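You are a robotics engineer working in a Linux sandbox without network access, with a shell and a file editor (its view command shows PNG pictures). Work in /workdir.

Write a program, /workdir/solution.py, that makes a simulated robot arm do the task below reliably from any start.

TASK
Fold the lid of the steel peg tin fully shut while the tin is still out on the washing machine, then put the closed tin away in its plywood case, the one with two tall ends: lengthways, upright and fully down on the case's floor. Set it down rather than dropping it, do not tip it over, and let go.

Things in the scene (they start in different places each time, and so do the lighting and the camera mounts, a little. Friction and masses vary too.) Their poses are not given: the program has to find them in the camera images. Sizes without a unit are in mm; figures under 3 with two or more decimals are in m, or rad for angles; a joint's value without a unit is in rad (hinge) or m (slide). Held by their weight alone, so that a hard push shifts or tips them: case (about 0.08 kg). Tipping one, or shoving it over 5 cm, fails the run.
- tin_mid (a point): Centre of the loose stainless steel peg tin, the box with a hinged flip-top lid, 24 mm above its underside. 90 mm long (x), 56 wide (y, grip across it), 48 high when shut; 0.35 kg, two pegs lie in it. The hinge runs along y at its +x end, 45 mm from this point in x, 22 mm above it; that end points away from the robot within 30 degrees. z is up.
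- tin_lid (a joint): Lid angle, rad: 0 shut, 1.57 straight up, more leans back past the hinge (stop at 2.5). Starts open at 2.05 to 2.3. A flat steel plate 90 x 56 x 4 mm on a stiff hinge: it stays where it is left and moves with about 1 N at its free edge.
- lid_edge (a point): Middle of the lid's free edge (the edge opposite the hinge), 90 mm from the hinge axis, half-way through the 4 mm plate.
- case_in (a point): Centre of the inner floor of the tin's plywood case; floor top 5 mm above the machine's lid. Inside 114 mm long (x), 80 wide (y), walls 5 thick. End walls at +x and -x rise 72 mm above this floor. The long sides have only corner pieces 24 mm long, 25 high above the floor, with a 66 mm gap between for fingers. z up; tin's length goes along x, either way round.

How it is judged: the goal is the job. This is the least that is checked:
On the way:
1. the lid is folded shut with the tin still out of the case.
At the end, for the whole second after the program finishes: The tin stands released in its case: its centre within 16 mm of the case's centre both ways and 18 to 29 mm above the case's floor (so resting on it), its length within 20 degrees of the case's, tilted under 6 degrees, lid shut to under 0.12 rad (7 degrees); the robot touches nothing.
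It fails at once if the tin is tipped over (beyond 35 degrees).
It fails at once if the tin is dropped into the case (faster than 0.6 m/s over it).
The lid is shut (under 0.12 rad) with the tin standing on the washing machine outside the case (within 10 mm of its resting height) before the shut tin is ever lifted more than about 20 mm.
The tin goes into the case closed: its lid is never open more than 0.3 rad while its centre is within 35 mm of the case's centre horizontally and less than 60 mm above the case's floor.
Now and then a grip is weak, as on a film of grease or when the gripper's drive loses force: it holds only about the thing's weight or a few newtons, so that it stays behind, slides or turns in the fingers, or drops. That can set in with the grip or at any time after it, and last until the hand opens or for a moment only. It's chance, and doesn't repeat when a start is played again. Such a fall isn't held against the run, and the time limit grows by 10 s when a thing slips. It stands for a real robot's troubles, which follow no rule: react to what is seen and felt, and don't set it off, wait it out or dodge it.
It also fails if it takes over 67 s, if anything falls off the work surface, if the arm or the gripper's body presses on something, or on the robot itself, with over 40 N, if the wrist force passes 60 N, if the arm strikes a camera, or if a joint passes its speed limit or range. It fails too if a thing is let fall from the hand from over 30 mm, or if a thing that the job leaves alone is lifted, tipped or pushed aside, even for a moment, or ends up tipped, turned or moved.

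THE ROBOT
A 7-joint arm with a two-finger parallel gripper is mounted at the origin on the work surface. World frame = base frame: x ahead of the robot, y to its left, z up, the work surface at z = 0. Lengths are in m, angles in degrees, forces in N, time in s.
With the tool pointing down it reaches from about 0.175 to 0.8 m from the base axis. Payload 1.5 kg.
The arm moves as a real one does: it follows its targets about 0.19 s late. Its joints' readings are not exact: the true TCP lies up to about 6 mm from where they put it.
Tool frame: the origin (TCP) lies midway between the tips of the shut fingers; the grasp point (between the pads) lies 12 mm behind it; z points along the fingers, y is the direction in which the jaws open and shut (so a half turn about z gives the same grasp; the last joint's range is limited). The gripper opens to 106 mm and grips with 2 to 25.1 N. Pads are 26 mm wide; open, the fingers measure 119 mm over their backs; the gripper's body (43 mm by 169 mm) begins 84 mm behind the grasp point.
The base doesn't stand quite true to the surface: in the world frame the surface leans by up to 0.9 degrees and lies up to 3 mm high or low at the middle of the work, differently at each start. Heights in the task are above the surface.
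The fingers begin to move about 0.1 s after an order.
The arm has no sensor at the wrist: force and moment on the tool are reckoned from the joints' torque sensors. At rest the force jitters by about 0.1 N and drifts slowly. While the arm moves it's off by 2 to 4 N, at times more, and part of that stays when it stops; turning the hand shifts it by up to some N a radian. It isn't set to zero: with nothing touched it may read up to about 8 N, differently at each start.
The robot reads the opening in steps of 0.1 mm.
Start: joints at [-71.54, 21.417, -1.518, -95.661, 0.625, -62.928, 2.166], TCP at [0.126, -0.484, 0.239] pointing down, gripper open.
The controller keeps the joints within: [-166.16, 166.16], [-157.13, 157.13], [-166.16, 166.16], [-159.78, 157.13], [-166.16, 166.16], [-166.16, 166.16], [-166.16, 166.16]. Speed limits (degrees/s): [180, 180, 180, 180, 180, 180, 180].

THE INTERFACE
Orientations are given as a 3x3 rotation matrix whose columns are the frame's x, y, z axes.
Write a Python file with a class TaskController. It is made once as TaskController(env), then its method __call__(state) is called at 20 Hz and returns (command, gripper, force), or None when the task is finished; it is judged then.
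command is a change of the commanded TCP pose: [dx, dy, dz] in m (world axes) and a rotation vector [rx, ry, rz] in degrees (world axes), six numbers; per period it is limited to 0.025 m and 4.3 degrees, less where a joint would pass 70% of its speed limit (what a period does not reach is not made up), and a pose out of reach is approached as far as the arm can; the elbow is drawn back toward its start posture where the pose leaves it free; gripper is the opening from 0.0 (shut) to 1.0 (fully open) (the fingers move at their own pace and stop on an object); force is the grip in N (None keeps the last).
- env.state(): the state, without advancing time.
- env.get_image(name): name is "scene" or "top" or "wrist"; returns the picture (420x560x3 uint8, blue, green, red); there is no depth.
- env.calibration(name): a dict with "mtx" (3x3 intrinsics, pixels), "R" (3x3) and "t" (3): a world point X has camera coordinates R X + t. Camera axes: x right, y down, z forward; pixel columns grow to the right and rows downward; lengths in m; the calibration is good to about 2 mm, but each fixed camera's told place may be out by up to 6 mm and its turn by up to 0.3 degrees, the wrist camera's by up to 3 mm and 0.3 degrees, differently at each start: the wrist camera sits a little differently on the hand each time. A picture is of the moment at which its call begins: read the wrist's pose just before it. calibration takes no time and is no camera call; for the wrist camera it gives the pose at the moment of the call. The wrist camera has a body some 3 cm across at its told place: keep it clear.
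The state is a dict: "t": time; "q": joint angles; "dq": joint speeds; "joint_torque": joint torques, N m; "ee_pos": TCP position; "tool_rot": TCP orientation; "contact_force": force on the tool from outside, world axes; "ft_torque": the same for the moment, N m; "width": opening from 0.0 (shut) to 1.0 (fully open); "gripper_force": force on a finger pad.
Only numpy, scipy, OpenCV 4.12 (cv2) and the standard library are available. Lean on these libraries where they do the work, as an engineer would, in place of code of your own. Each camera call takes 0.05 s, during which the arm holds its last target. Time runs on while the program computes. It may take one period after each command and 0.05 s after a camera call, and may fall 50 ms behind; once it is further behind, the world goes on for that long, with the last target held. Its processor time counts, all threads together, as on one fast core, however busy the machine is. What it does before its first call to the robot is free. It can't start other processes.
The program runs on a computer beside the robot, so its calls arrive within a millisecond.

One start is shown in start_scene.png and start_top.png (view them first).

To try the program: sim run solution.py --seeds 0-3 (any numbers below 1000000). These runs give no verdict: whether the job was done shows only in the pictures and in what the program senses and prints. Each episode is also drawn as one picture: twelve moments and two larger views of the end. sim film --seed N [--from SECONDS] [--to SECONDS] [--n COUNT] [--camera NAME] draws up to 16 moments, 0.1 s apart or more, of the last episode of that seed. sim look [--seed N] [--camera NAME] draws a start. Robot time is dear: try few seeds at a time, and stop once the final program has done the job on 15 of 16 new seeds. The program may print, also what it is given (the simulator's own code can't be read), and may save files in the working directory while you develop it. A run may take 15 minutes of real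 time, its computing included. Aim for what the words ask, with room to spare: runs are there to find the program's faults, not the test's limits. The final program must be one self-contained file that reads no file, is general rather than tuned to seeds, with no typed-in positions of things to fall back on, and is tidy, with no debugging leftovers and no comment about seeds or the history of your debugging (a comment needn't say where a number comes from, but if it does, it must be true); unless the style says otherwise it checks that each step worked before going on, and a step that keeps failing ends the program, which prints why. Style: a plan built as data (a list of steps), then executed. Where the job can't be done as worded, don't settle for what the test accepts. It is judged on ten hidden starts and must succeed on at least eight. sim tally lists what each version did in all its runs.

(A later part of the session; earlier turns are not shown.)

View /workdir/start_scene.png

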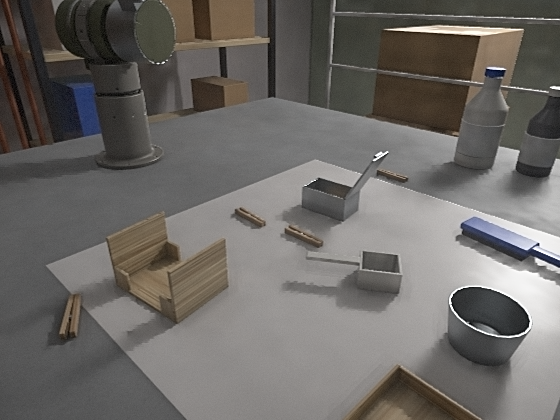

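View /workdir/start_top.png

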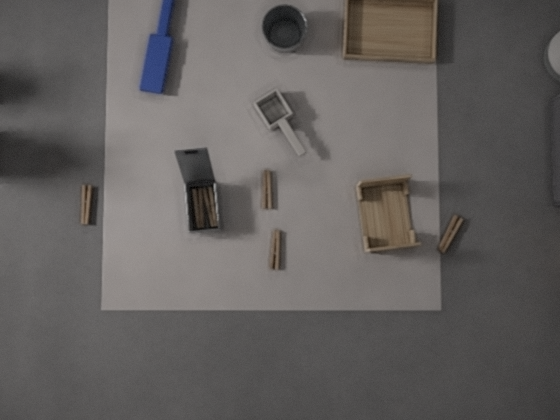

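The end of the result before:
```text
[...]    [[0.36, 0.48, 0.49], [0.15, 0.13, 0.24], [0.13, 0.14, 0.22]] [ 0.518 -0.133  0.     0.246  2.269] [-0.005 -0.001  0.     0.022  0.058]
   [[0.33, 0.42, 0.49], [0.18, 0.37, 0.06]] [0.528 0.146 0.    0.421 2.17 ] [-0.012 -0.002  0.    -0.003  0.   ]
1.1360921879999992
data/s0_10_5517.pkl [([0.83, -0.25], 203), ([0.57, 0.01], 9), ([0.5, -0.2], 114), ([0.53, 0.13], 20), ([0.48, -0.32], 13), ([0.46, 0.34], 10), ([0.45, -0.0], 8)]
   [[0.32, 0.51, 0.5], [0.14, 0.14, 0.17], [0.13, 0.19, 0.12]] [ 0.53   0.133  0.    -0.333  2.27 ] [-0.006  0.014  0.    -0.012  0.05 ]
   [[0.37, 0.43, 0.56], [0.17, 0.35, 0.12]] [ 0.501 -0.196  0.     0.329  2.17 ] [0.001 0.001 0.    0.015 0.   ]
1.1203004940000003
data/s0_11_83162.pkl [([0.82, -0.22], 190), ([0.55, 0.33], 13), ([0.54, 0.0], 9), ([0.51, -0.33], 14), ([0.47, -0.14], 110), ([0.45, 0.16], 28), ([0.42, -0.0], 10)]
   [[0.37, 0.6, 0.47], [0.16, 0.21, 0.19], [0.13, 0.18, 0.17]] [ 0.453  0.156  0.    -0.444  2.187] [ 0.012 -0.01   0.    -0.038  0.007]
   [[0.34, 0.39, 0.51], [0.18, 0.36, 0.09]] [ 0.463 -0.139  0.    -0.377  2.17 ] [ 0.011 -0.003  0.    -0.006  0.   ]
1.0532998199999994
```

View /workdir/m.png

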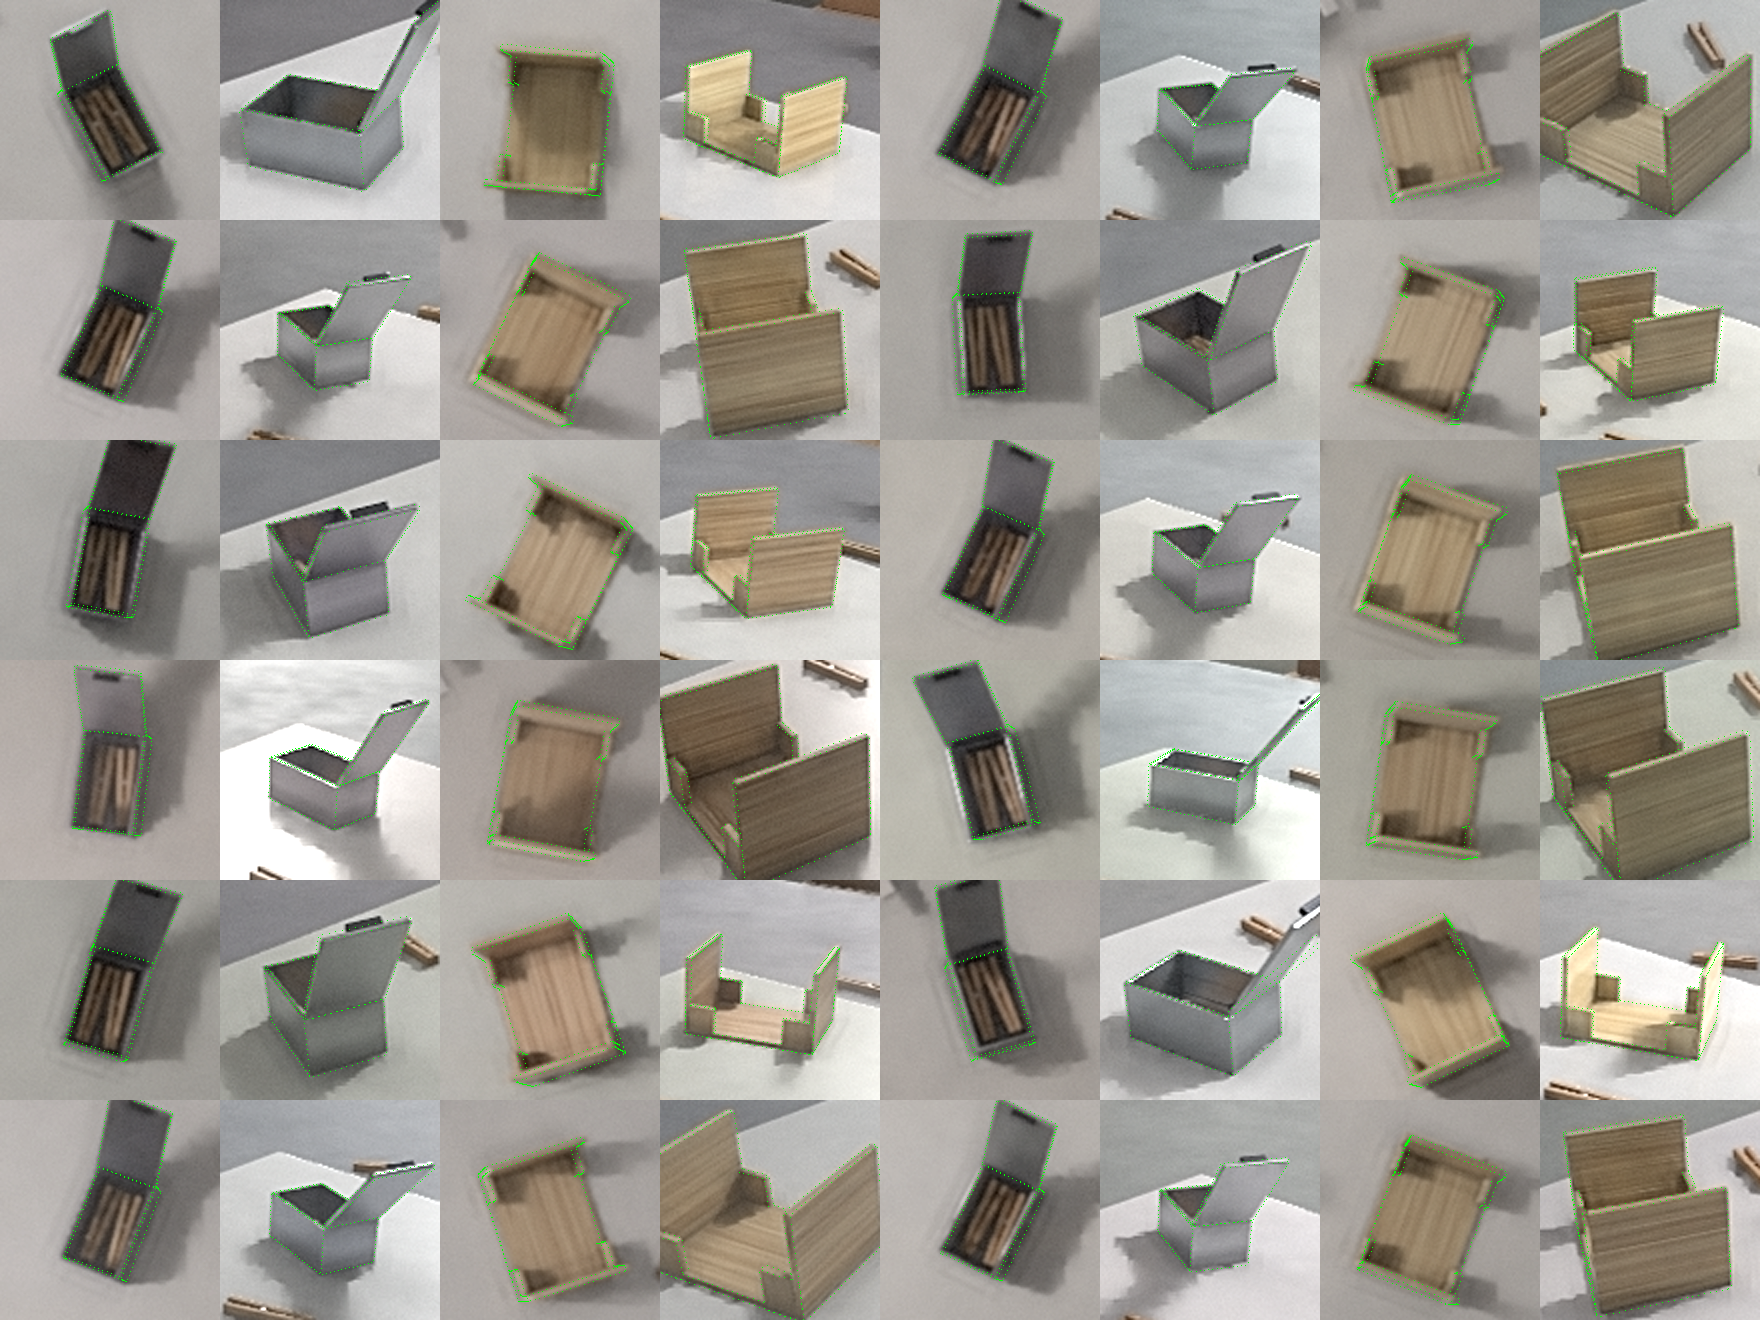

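```bash
cd /workdir; cat > ctl.py <<'E'

PERIOD = 0.05
FINGER_HALF = 13 * MM
def tool_down(yaw):
    return rot_z(yaw) @ np.diag([1.0, -1.0, -1.0])

def local(pose, x, y, z):
    return pose[:3] + rot_z(pose[3]) @ [x, y, z]

def lid_push_point(angle):
    along = np.array([-np.cos(angle), 0, np.sin(angle)])
    outward = np.array([np.sin(angle), 0, np.cos(angle)])
    corner = HINGE + 2 * MM * outward
    if angle > np.pi / 2:
        corner = corner + 90*MM * along - [0, 0, 12*MM]
    else:
        corner = corner + 78*MM * along
    return corner + [FINGER_HALF, 0, 0]

class TaskController:
    def __init__(self, env):
        cv2.setNumThreads(1)
        self.env = env
        self.state = env.state()
        self.opening, self.force = 1.0, 25.0
        self.tag=''
        self.steps = self.run()

    def __call__(self, state):
        self.state = state
        command = next(self.steps, None)
        return None if command is None else (command, self.opening, self.force)

    def view(self, name):
        return View(self.env.calibration(name), self.env.get_image(name))

    def wait(self, seconds):
        for _ in range(round(seconds / PERIOD)):
            yield np.zeros(6)

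    def move(self, points, yaw, speed=0.3, settle=0.4):
        path = np.vstack([self.state["ee_pos"], points])
        turn = Rotation.from_matrix(tool_down(yaw) @ self.state["tool_rot"].T).as_rotvec(degrees=True)
        along = np.r_[0, np.cumsum(np.linalg.norm(np.diff(path, axis=0), axis=1))]
        seconds = max(1.5 * along[-1] / speed, 1.5 * np.linalg.norm(turn) / 60, np.sqrt(6 * along[-1] / 1.0), 0.15)
        u = np.linspace(0, 1, int(np.ceil(seconds / PERIOD)) + 1)
        share = u * u * (3 - 2 * u)
        track = np.column_stack([np.interp(share * along[-1], along, c) for c in path.T] + [np.outer(share, turn)])
        yield from np.diff(track, axis=0)
        yield from self.wait(settle)
        print(self.tag, round(self.state['t'],2),'err',(self.state['ee_pos']-path[-1])*1e3, Rotation.from_matrix(tool_down(yaw) @ self.state["tool_rot"].T).as_rotvec(degrees=True))

    def look(self, model, pose, free):
        views=[]
        for y in (-0.04,0.04):
            yield from self.move(local(pose,-0.01,y,0.18),pose[3])
            views.append(self.view('wrist'))
        s,p=search(model,views,pose,0.02,0.002,pose[3]+np.radians([-6,-3,0,3,6]),2.0)[0]
        s,p=refine(model,views,p,free,[2.0,1.0,0])
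        print('look',s,p,p-pose)
        return p

    def press(self,depth,limit):
        base=self.state['contact_force'][2]
        for i in range(int(depth/0.0004)):
            if self.state['contact_force'][2]-base>limit: break
            yield np.array([0,0,-0.0004,0,0,0])
        print('press',self.state['ee_pos'],self.state['contact_force'][2]-base)
        yield from self.wait(0.5)

    def run(self):
        top,sc=self.view('top'),self.view('scene')
        B=wood_blobs(top)
        out=[]
        for model,lo,hi,yaws,free in ((TIN_OPEN,1.2e-3,6e-3,np.radians(np.arange(-60,61,6)),[0,1,3,4]),(CASE,6e-3,3e-2,np.radians(np.arange(-90,90,6)),[0,1,3])):
            s,p=max((search(model,[top,sc],[c[0],c[1],0,0,2.17],.021,.003,yaws,1.5)[0] for c,a in B if lo<a<hi),key=lambda r:r[0])
            out.append(refine(model,[top],p,free,[1.0,0])[1])
        tin,case=out
        self.tag='lookcase'
        case=yield from self.look(CASE,case,[0,1,2,3])
        self.tag='looktin'
        tin=yield from self.look(TIN_OPEN,tin,[0,1,2,3,4])
        self.tag='behind'
        self.opening=0.2
        start=lid_push_point(tin[4])+[0.012,0,0]
        yield from self.move(local(tin,start[0],0,0.17),tin[3],settle=0.2)
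        yield from self.move(local(tin,*start),tin[3])
        self.tag='fold'
        yield from self.move([local(tin,*lid_push_point(a)) for a in np.linspace(tin[4],0.1,40)],tin[3],speed=0.07)
        self.tag='press'
        yield from self.press(0.016,7)
        self.tag='up'
        yield from self.move(self.state['ee_pos']+[0,0,0.03],tin[3],settle=0.2)
        self.opening=1.0
        tin=yield from self.look(TIN_SHUT,tin,[0,1,2,3])
        self.tag='grasp'
        yield from self.move(local(tin,0,0,0.08),tin[3],settle=0.3)
        yield from self.move(local(tin,0,0,0.014),tin[3],speed=0.15)
        self.view('wrist')
        self.opening=0.0
        yield from self.wait(1.2)
        self.view('wrist')
        self.tag='lift'
        yield from self.move(local(tin,0,0,0.11),tin[3],speed=0.15)
        self.view('wrist')
        self.tag='carry'
        yield from self.move(local(case,0,0,0.11),case[3],speed=0.25)
        self.view('wrist')
        self.tag='lower'
        yield from self.move(local(case,0,0,0.027),case[3],speed=0.1)
        self.view('wrist')
        self.tag='press2'
        yield from self.press(0.016,7)
        self.opening=0.8
        yield from self.wait(0.8)
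        self.tag='away'
        yield from self.move(local(case,0,0,0.12),case[3],speed=0.15)
        self.opening=1.0
        tin=yield from self.look(TIN_SHUT,case+[0,0,0.005,0,0],[0,1,2,3])
        self.view('top');self.view('scene')
E
cat > wrap.py <<'E'

import pickle, time, os
np.set_printoptions(precision=4, suppress=True, linewidth=150)
_Base = TaskController
class _Env:
    def __init__(s, env, rec): s.e, s.rec, s.owner = env, rec, None
    def state(s): return s.e.state()
    def calibration(s, n): return s.e.calibration(n)
    def get_image(s, n):
        st = s.e.state(); c = s.e.calibration(n); im = s.e.get_image(n)
        s.rec['views'].append((n, c, im, st, getattr(s.owner, 'tag', '')))
        return im
class TaskController(_Base):
    def __init__(s, env):
        s.rec = {'views': [], 'log': []}
        e = _Env(env, s.rec); e.owner = s
        super().__init__(e)
    def __call__(s, st):
        try: r = super().__call__(st)
        except Exception:
            s.dump(); raise
        s.rec['log'].append((st, r, getattr(s, 'tag', '')))
        if r is None: s.dump()
        return r
    def dump(s):
        f = f'data/r_{time.time_ns()//10**6%10**9}.pkl'
        pickle.dump(s.rec, open(f, 'wb')); print('saved', f)
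E
cat vis.py ctl.py wrap.py > dev.py; time sim run dev.py --seeds 1
```

```text
seed 1: ran (37.17 s, 0.82 s of it while the program computed)
  peaks (forces smoothed over 0.04 s; joint_speed as a share of its limit): {'wrist_N': 15.98, 'joint_speed': 0.32}
  printed:
    lookcase 4.71 err [-0.9252 -0.7212  0.2305] [0.1354 0.0209 0.0228]
    lookcase 5.86 err [ 0.1611 -0.3796 -0.0181] [0.0084 0.0032 0.0348]
    look 0.3793285334058991 [ 0.49    0.202  -0.0074 -0.0815  2.17  ] [ 0.0017 -0.0002 -0.0074  0.0306  0.    ]
    looktin 8.68 err [-0.4243  0.5687  0.0348] [-0.0016 -0.0311 -0.0179]
    looktin 9.82 err [ 0.4842 -0.4087  0.0075] [-0.0062  0.0241  0.0263]
    look 0.5691756237237404 [ 0.489  -0.1766  0.      0.461   2.0633] [ 0.0055 -0.0117  0.      0.0233  0.073 ]
    behind 11.05 err [-3.0918  0.6899 -1.8505] [-0.0843 -0.1747 -0.025 ]
    behind 12.05 err [ 3.175  -0.4103  2.4345] [ 0.1341  0.1957 -0.0571]
    fold 16.2 err [-0.5918 -0.1374 -0.6518] [-0.059  -0.0504  0.0715]
    press [ 0.4716 -0.1849  0.0504] 8.241462832459138
    up 18.25 err [-0.1073  0.2285 -3.8289] [-0.0487  0.0353  0.0483]
    up 19.5 err [-0.5343  0.0714  0.8975] [ 0.0004 -0.1029 -0.0216]
    up 20.65 err [ 0.5904 -0.8729  0.5791] [0.0323 0.0521 0.0277]
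    look 0.4758215827313985 [ 0.4875 -0.1773  0.0006  0.4595  2.0633] [-0.0015 -0.0006  0.0006 -0.0014  0.    ]
    grasp 21.92 err [-0.3186  0.9576  0.8523] [-0.0204  0.0114 -0.0188]
    grasp 23.02 err [ 0.6055 -0.2538 -0.3185] [-0.0052  0.044  -0.0245]
    lift 25.72 err [-0.4491  0.1322 -0.5903] [-0.0243 -0.0806  0.0202]
    carry 28.47 err [-0.0164  0.2569  0.2493] [ 0.0414  0.0021 -0.0635]
    lower 30.17 err [ 0.591  -0.1661  0.6004] [-0.0183  0.0709  0.0444]
    press [0.4909 0.2018 0.0185] 7.858699932859862
    away 33.42 err [-0.3362  0.3067 -0.0573] [ 0.0114 -0.014  -0.0408]
    away 34.52 err [ 0.3226 -0.422  -0.0105] [-0.0082  0.0046  0.0845]
    away 35.67 err [ 0.1551 -0.567   0.5713] [-0.0039  0.0358  0.0036]
    look 0.5339403323480727 [ 0.4911  0.2035  0.0041 -0.0861  2.17  ] [ 0.001   0.0015  0.0064 -0.0047  0.    ]
    saved data/r_221545767.pkl
seed 1 drawn, picture: /workdir/pics/film_13_1.png
1 run

real	0m24.769s
user	0m0.022s
sys	0m0.011s
```

View /workdir/pics/film_13_1.png

```bash
cd /workdir; sim film --seed 1 --from 12 --to 17.5 --n 12 --camera scene; cat > show.py <<'E'
import pickle,sys,numpy as np,cv2,dbg
r=pickle.load(open(sys.argv[1],'rb'))
ims=[]
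for n,c,im,st,tag in r['views']:
    if n=='wrist':
        im=im.copy();cv2.putText(im,f"{tag} {st['t']:.1f}",(5,15),0,.5,(0,0,255));ims.append(im)
cv2.imwrite('m.png',dbg.grid(ims,4))
E
cat > lg.py <<'E'
import pickle,sys,numpy as np
np.set_printoptions(precision=1,suppress=True,linewidth=150)
r=pickle.load(open(sys.argv[1],'rb'))
a,b,k=float(sys.argv[2]),float(sys.argv[3]),int(sys.argv[4])
for st,c,tag in r['log'][::k]:
    if a<=st['t']<=b: print(f"{st['t']:.2f}",tag,st['ee_pos']*1e3,st['contact_force'],f"{st['width']*106:.1f} {st['gripper_force']:.1f}")
E
python3 show.py data/r_221545767.pkl; python3 lg.py data/r_221545767.pkl 11.5 18.5 3;python3 lg.py data/r_221545767.pkl 22.8 32.5 3
```

View /workdir/m.png

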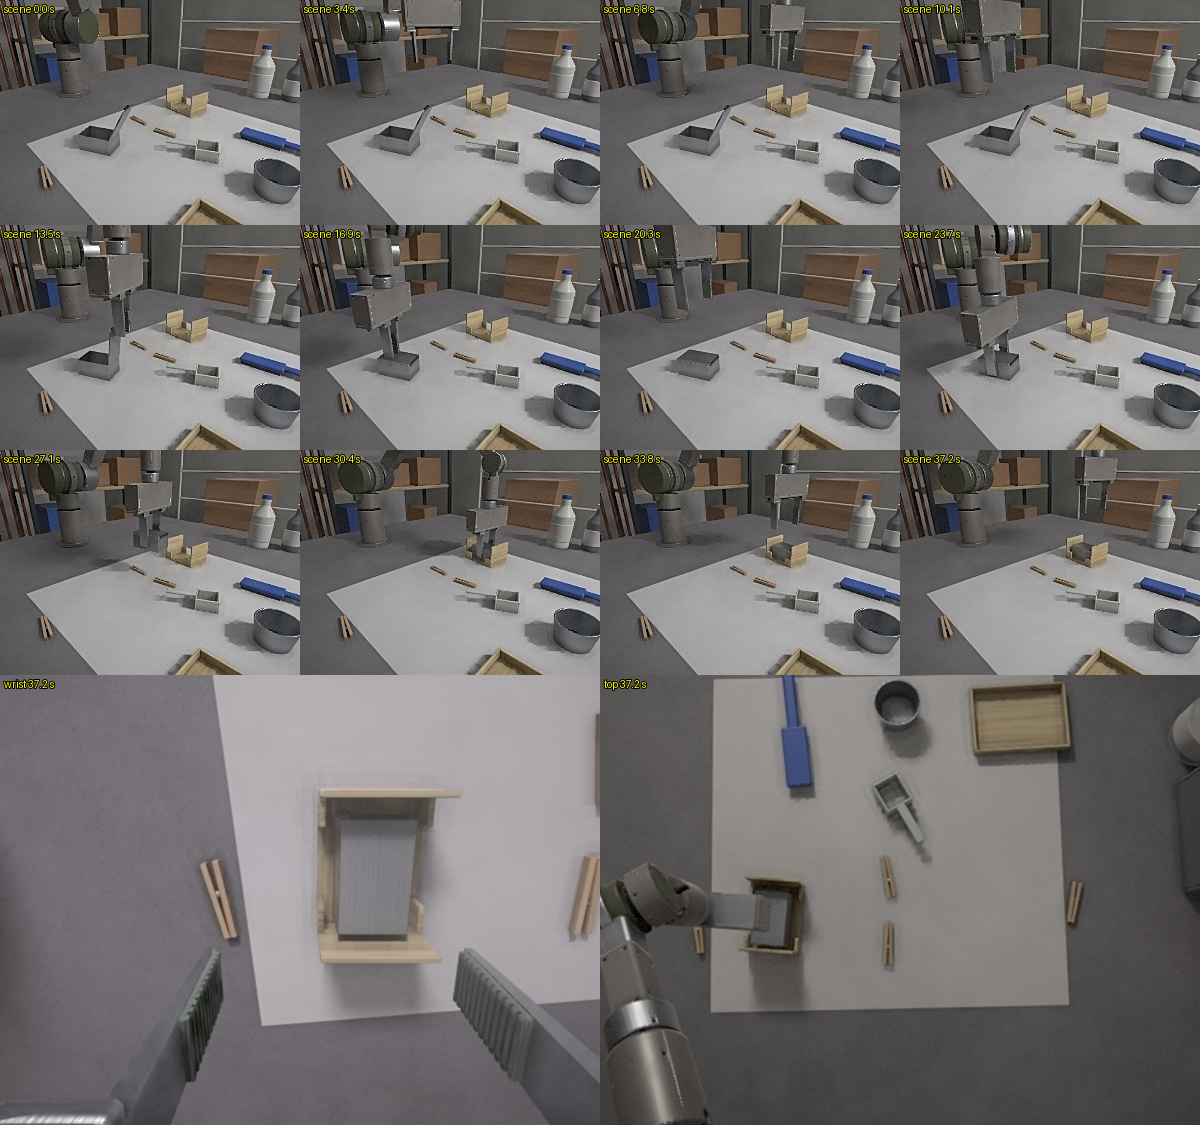

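```text
picture: /workdir/pics/part_0_1.png
11.50 behind [ 593.  -125.3  145.7] [ 1.3  4.7 -0.2] 21.2 0.0
11.65 behind [ 593.5 -125.4  127. ] [ 1.   4.7 -1.2] 21.2 0.0
11.80 behind [ 593.8 -125.6  116.5] [ 0.2  4.8 -1.9] 21.2 0.0
11.95 behind [ 594.6 -126.1  115.1] [ 0.3  4.3 -1.3] 21.2 0.0
12.10 fold [ 594.5 -126.1  114.7] [ 0.5  4.3 -1.2] 21.2 0.0
12.25 fold [ 594.4 -126.   114.3] [ 0.7  4.4 -1.1] 21.2 0.0
12.40 fold [ 593.1 -126.3  113.5] [ 0.7  4.1 -0.9] 21.2 0.0
12.55 fold [ 590.6 -126.6  112.6] [ 0.7  4.6 -0.2] 21.2 0.0
12.70 fold [ 587.4 -127.5  112.6] [0.4 5.5 0.2] 21.2 0.0
12.85 fold [ 582.5 -129.7  112.1] [ 0.8  5.7 -0.4] 21.2 0.0
13.00 fold [ 578.  -131.7  114.1] [ 1.8  5.1 -0.3] 21.2 0.4
13.15 fold [ 571.9 -135.   117. ] [1.4 5.4 0.1] 21.2 0.5
13.30 fold [ 564.9 -138.6  119.6] [1.7 6.5 0.6] 21.2 0.5
13.45 fold [ 556.8 -142.7  121.5] [2.  6.  0.8] 21.2 0.4
13.60 fold [ 548.4 -146.8  122.8] [2.  5.8 0. ] 21.2 0.3
13.75 fold [ 539.7 -151.1  123.1] [ 1.7  6.6 -0.9] 21.2 0.3
13.90 fold [ 530.6 -155.5  122.3] [ 1.1  6.8 -1.7] 21.2 0.3
14.05 fold [ 521.7 -159.9  120.1] [ 1.6  6.2 -0.7] 21.2 0.3
14.20 fold [ 513.  -164.2  116.6] [ 2.   6.6 -0.9] 21.2 0.3
14.35 fold [ 504.9 -168.4  111.9] [ 1.   5.8 -0.6] 21.2 0.2
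14.50 fold [ 497.5 -172.2  106.5] [ 0.5  6.2 -1.5] 21.2 0.2
14.65 fold [ 491.3 -175.5  100.5] [ 1.1  6.2 -0.5] 21.2 0.2
14.80 fold [ 485.7 -178.2   93.1] [ 1.3  5.7 -0.5] 21.2 0.2
14.95 fold [ 481.3 -180.3   85.7] [ 0.7  6.1 -0.3] 21.2 0.2
15.10 fold [ 477.9 -181.9   78.7] [0.8 4.2 0.1] 21.2 0.2
15.25 fold [ 475.4 -183.1   72.1] [ 1.1  5.1 -1.2] 21.2 0.2
15.40 fold [ 473.6 -183.9   66.4] [ 1.2  5.2 -0.8] 21.2 0.2
15.55 fold [ 472.5 -184.4   61.7] [ 1.1  4.9 -0.9] 21.2 0.2
15.70 fold [ 471.9 -184.7   58.2] [ 0.5  4.6 -0.9] 21.2 0.2
15.85 fold [ 471.5 -184.9   56.1] [ 0.2  5.3 -0.9] 21.2 0.1
16.00 fold [ 471.2 -185.2   55.3] [-0.3  5.2 -1. ] 21.2 0.1
16.15 fold [ 471.  -185.4   55.1] [-0.1  5.1 -0.8] 21.2 0.1
16.30 press [ 471.  -185.4   55.1] [-0.3  4.9 -0.8] 21.2 0.1
16.45 press [ 471.  -185.3   54.4] [-0.3  4.4 -0.6] 21.2 0.2
16.60 press [ 471.  -185.    53.3] [-0.8  4.7 -0.5] 21.2 0.2
16.75 press [ 471.3 -184.9   52.1] [-1.3  4.9  0. ] 21.2 0.2
16.90 press [ 471.5 -184.9   51. ] [-0.9  4.9 -0.3] 21.2 0.2
17.05 press [ 471.6 -184.9   50.5] [-2.   5.9  5.4] 21.2 2.9
17.20 press [ 471.6 -185.    50.3] [-3.1  7.1 11.2] 21.2 5.8
17.35 press [ 471.6 -185.    50.3] [-3.5  7.6 13.2] 21.2 6.9
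17.50 press [ 471.6 -185.    50.2] [-3.4  7.6 13.7] 21.2 7.1
17.65 up [ 471.6 -185.    50.2] [-3.4  7.5 13.9] 21.2 7.2
17.80 up [ 471.6 -184.9   50.4] [-2.2  6.5  8.6] 21.2 4.5
17.95 up [ 469.2 -183.9   56.3] [-0.9  5.4 -1.6] 21.2 0.0
18.10 up [ 471.3 -184.8   70.3] [ 0.5  5.1 -1. ] 21.2 0.0
18.25 up [ 471.5 -184.7   76.4] [ 0.9  4.  -0.5] 21.2 0.0
18.40 up [ 471.1 -184.7   77.6] [ 0.7  4.1 -0.9] 26.0 0.0
22.92 grasp [ 488.1 -177.6   14.6] [ 1.2  5.8 -0.1] 106.0 0.0
23.12 grasp [ 488.1 -177.5   14.1] [1.1 5.9 0.2] 106.0 0.0
23.27 grasp [ 487.8 -177.9   13.9] [1.3 6.  0.1] 92.2 0.0
23.42 grasp [ 487.7 -177.7   13.8] [1.3 5.9 0.1] 59.8 0.0
23.57 grasp [ 487.9 -177.9   13.8] [ 1.3  6.2 -0.6] 56.0 25.0
23.72 grasp [ 487.9 -177.9   13.8] [1.3 5.9 0.1] 56.0 25.0
23.87 grasp [ 487.9 -177.9   13.8] [1.4 5.8 0.4] 56.0 25.0
24.02 grasp [ 487.9 -177.9   13.8] [1.8 5.6 0.2] 56.0 25.0
24.17 grasp [ 487.8 -177.8   13.8] [1.7 5.7 0.7] 56.0 25.0
24.37 lift [ 487.8 -177.7   13.8] [2.1 5.5 1. ] 56.0 25.0
24.52 lift [ 487.1 -177.1   13.9] [ 2.4  5.6 -1.2] 56.0 25.0
24.67 lift [ 484.  -175.3   19.7] [ 0.9  6.1 -5.7] 56.0 25.0
24.82 lift [ 486.7 -176.7   37.1] [ 0.5  5.1 -5.5] 56.0 25.0
24.97 lift [ 487.3 -177.1   57.6] [ 0.7  5.6 -6.2] 56.0 25.0
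25.12 lift [ 487.3 -177.    78.5] [ 1.3  5.6 -5. ] 56.0 25.0
25.27 lift [ 487.6 -177.2   96.3] [ 0.7  5.8 -4.5] 56.0 25.0
25.42 lift [ 487.6 -177.2  106.9] [ 0.3  5.3 -4.8] 56.0 25.0
25.57 lift [ 487.1 -177.   109.4] [ 0.6  5.5 -5.6] 56.0 25.0
25.72 carry [ 487.1 -177.1  110. ] [ 1.   5.8 -5.7] 56.0 25.0
25.92 carry [ 487.2 -177.2  110.4] [ 1.   5.7 -5.7] 56.0 25.0
26.07 carry [ 488.6 -173.8  111. ] [ 1.3  3.9 -5.5] 56.0 25.0
26.22 carry [ 487.9 -161.9  110.4] [ 0.7  5.2 -5.7] 56.0 25.0
26.37 carry [ 488.4 -143.2  110.2] [ 0.9  4.7 -5.3] 56.0 25.0
26.52 carry [ 488.7 -118.5  109.8] [ 1.4  3.7 -5.6] 56.0 25.0
26.67 carry [489.1 -88.9 109.3] [ 1.4  3.5 -4.4] 56.0 25.0
26.82 carry [489.5 -55.6 108.7] [ 1.4  3.7 -4.3] 56.0 25.0
26.97 carry [489.9 -19.9 108.2] [ 0.8  3.5 -6.4] 56.0 25.0
27.12 carry [489.3  16.9 107.8] [ 1.6  3.2 -4.7] 56.0 25.0
27.27 carry [489.5  53.5 106.9] [ 1.7  3.9 -5.8] 56.0 25.0
27.42 carry [489.5  88.8 106. ] [ 1.9  4.1 -5.4] 56.0 25.0
27.57 carry [489.5 121.5 105.3] [ 1.3  3.8 -5. ] 56.0 25.0
27.72 carry [489.4 150.2 104.6] [ 2.2  3.8 -4.6] 56.0 25.0
27.87 carry [489.4 173.7 104.1] [ 2.3  4.  -5.2] 56.0 25.0
28.02 carry [489.3 190.3 103.7] [ 2.3  3.1 -4.5] 56.0 25.0
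28.17 carry [489.6 199.7 103.4] [ 2.8  3.2 -5.4] 56.0 25.0
28.32 carry [490.1 201.  103.3] [ 3.3  2.3 -5.5] 56.0 25.0
28.47 lower [490.  202.2 102.9] [ 3.   2.2 -5.4] 56.0 25.0
28.67 lower [490.7 202.1 102.8] [ 2.5  2.  -5.7] 56.0 25.0
28.82 lower [491.3 202.3 101.3] [ 2.7  2.3 -5.1] 56.0 25.0
28.97 lower [490.9 202.2  93.2] [ 2.8  3.3 -5.6] 56.0 25.0
29.12 lower [490.7 202.   81.2] [ 3.3  4.3 -5.3] 56.0 25.0
29.27 lower [490.6 202.   67.1] [ 2.2  3.4 -4.8] 56.0 25.0
29.42 lower [490.6 201.9  52.4] [ 1.9  2.9 -5.1] 56.0 25.0
29.57 lower [490.5 201.8  38.9] [ 2.8  3.4 -4.1] 56.0 25.0
29.72 lower [490.4 201.8  28.2] [ 2.   2.5 -4.7] 56.0 25.0
29.87 lower [490.4 201.7  22. ] [ 2.   2.6 -5.1] 56.0 25.0
30.02 lower [490.7 201.8  20.6] [ 1.7  2.7 -5.2] 56.0 25.0
30.17 press2 [490.6 201.8  20.2] [ 1.7  2.7 -4.9] 56.0 25.0
30.37 press2 [490.5 201.8  19.9] [ 1.8  2.9 -4.9] 56.0 25.0
30.52 press2 [490.5 201.8  19. ] [ 2.2  3.5 -5. ] 56.0 25.0
30.67 press2 [490.9 201.8  18.5] [ 1.1  3.5 -0.4] 56.0 25.0
30.82 press2 [490.9 201.8  18.5] [-1.4  3.3  8.3] 56.0 25.0
30.97 press2 [490.9 201.8  18.5] [-2.1  3.2 11.1] 56.0 25.0
31.12 press2 [490.9 201.8  18.5] [-2.7  3.1 12.6] 56.0 25.0
31.27 press2 [490.9 201.8  18.5] [-3.   3.1 14.1] 56.0 25.0
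31.42 press2 [491.1 201.7  15.8] [ 2.2  2.9 -0.8] 69.7 0.0
31.57 press2 [490.7 201.6  15.7] [ 1.5  2.7 -0.7] 84.0 0.0
31.72 press2 [490.7 201.7  15.7] [ 1.5  3.  -0.8] 84.8 0.0
31.87 press2 [490.5 201.7  15.6] [ 1.4  3.2 -0.5] 84.8 0.0
32.02 away [490.4 201.7  15.5] [ 1.7  3.4 -0.9] 84.8 0.0
32.17 away [490.3 201.7  15.9] [ 1.5  3.5 -0.8] 84.8 0.0
32.32 away [489.4 201.3  20.7] [ 1.4  3.  -1.2] 84.8 0.0
32.47 away [489.3 201.3  33.8] [ 1.6  3.3 -0.6] 84.8 0.0
```

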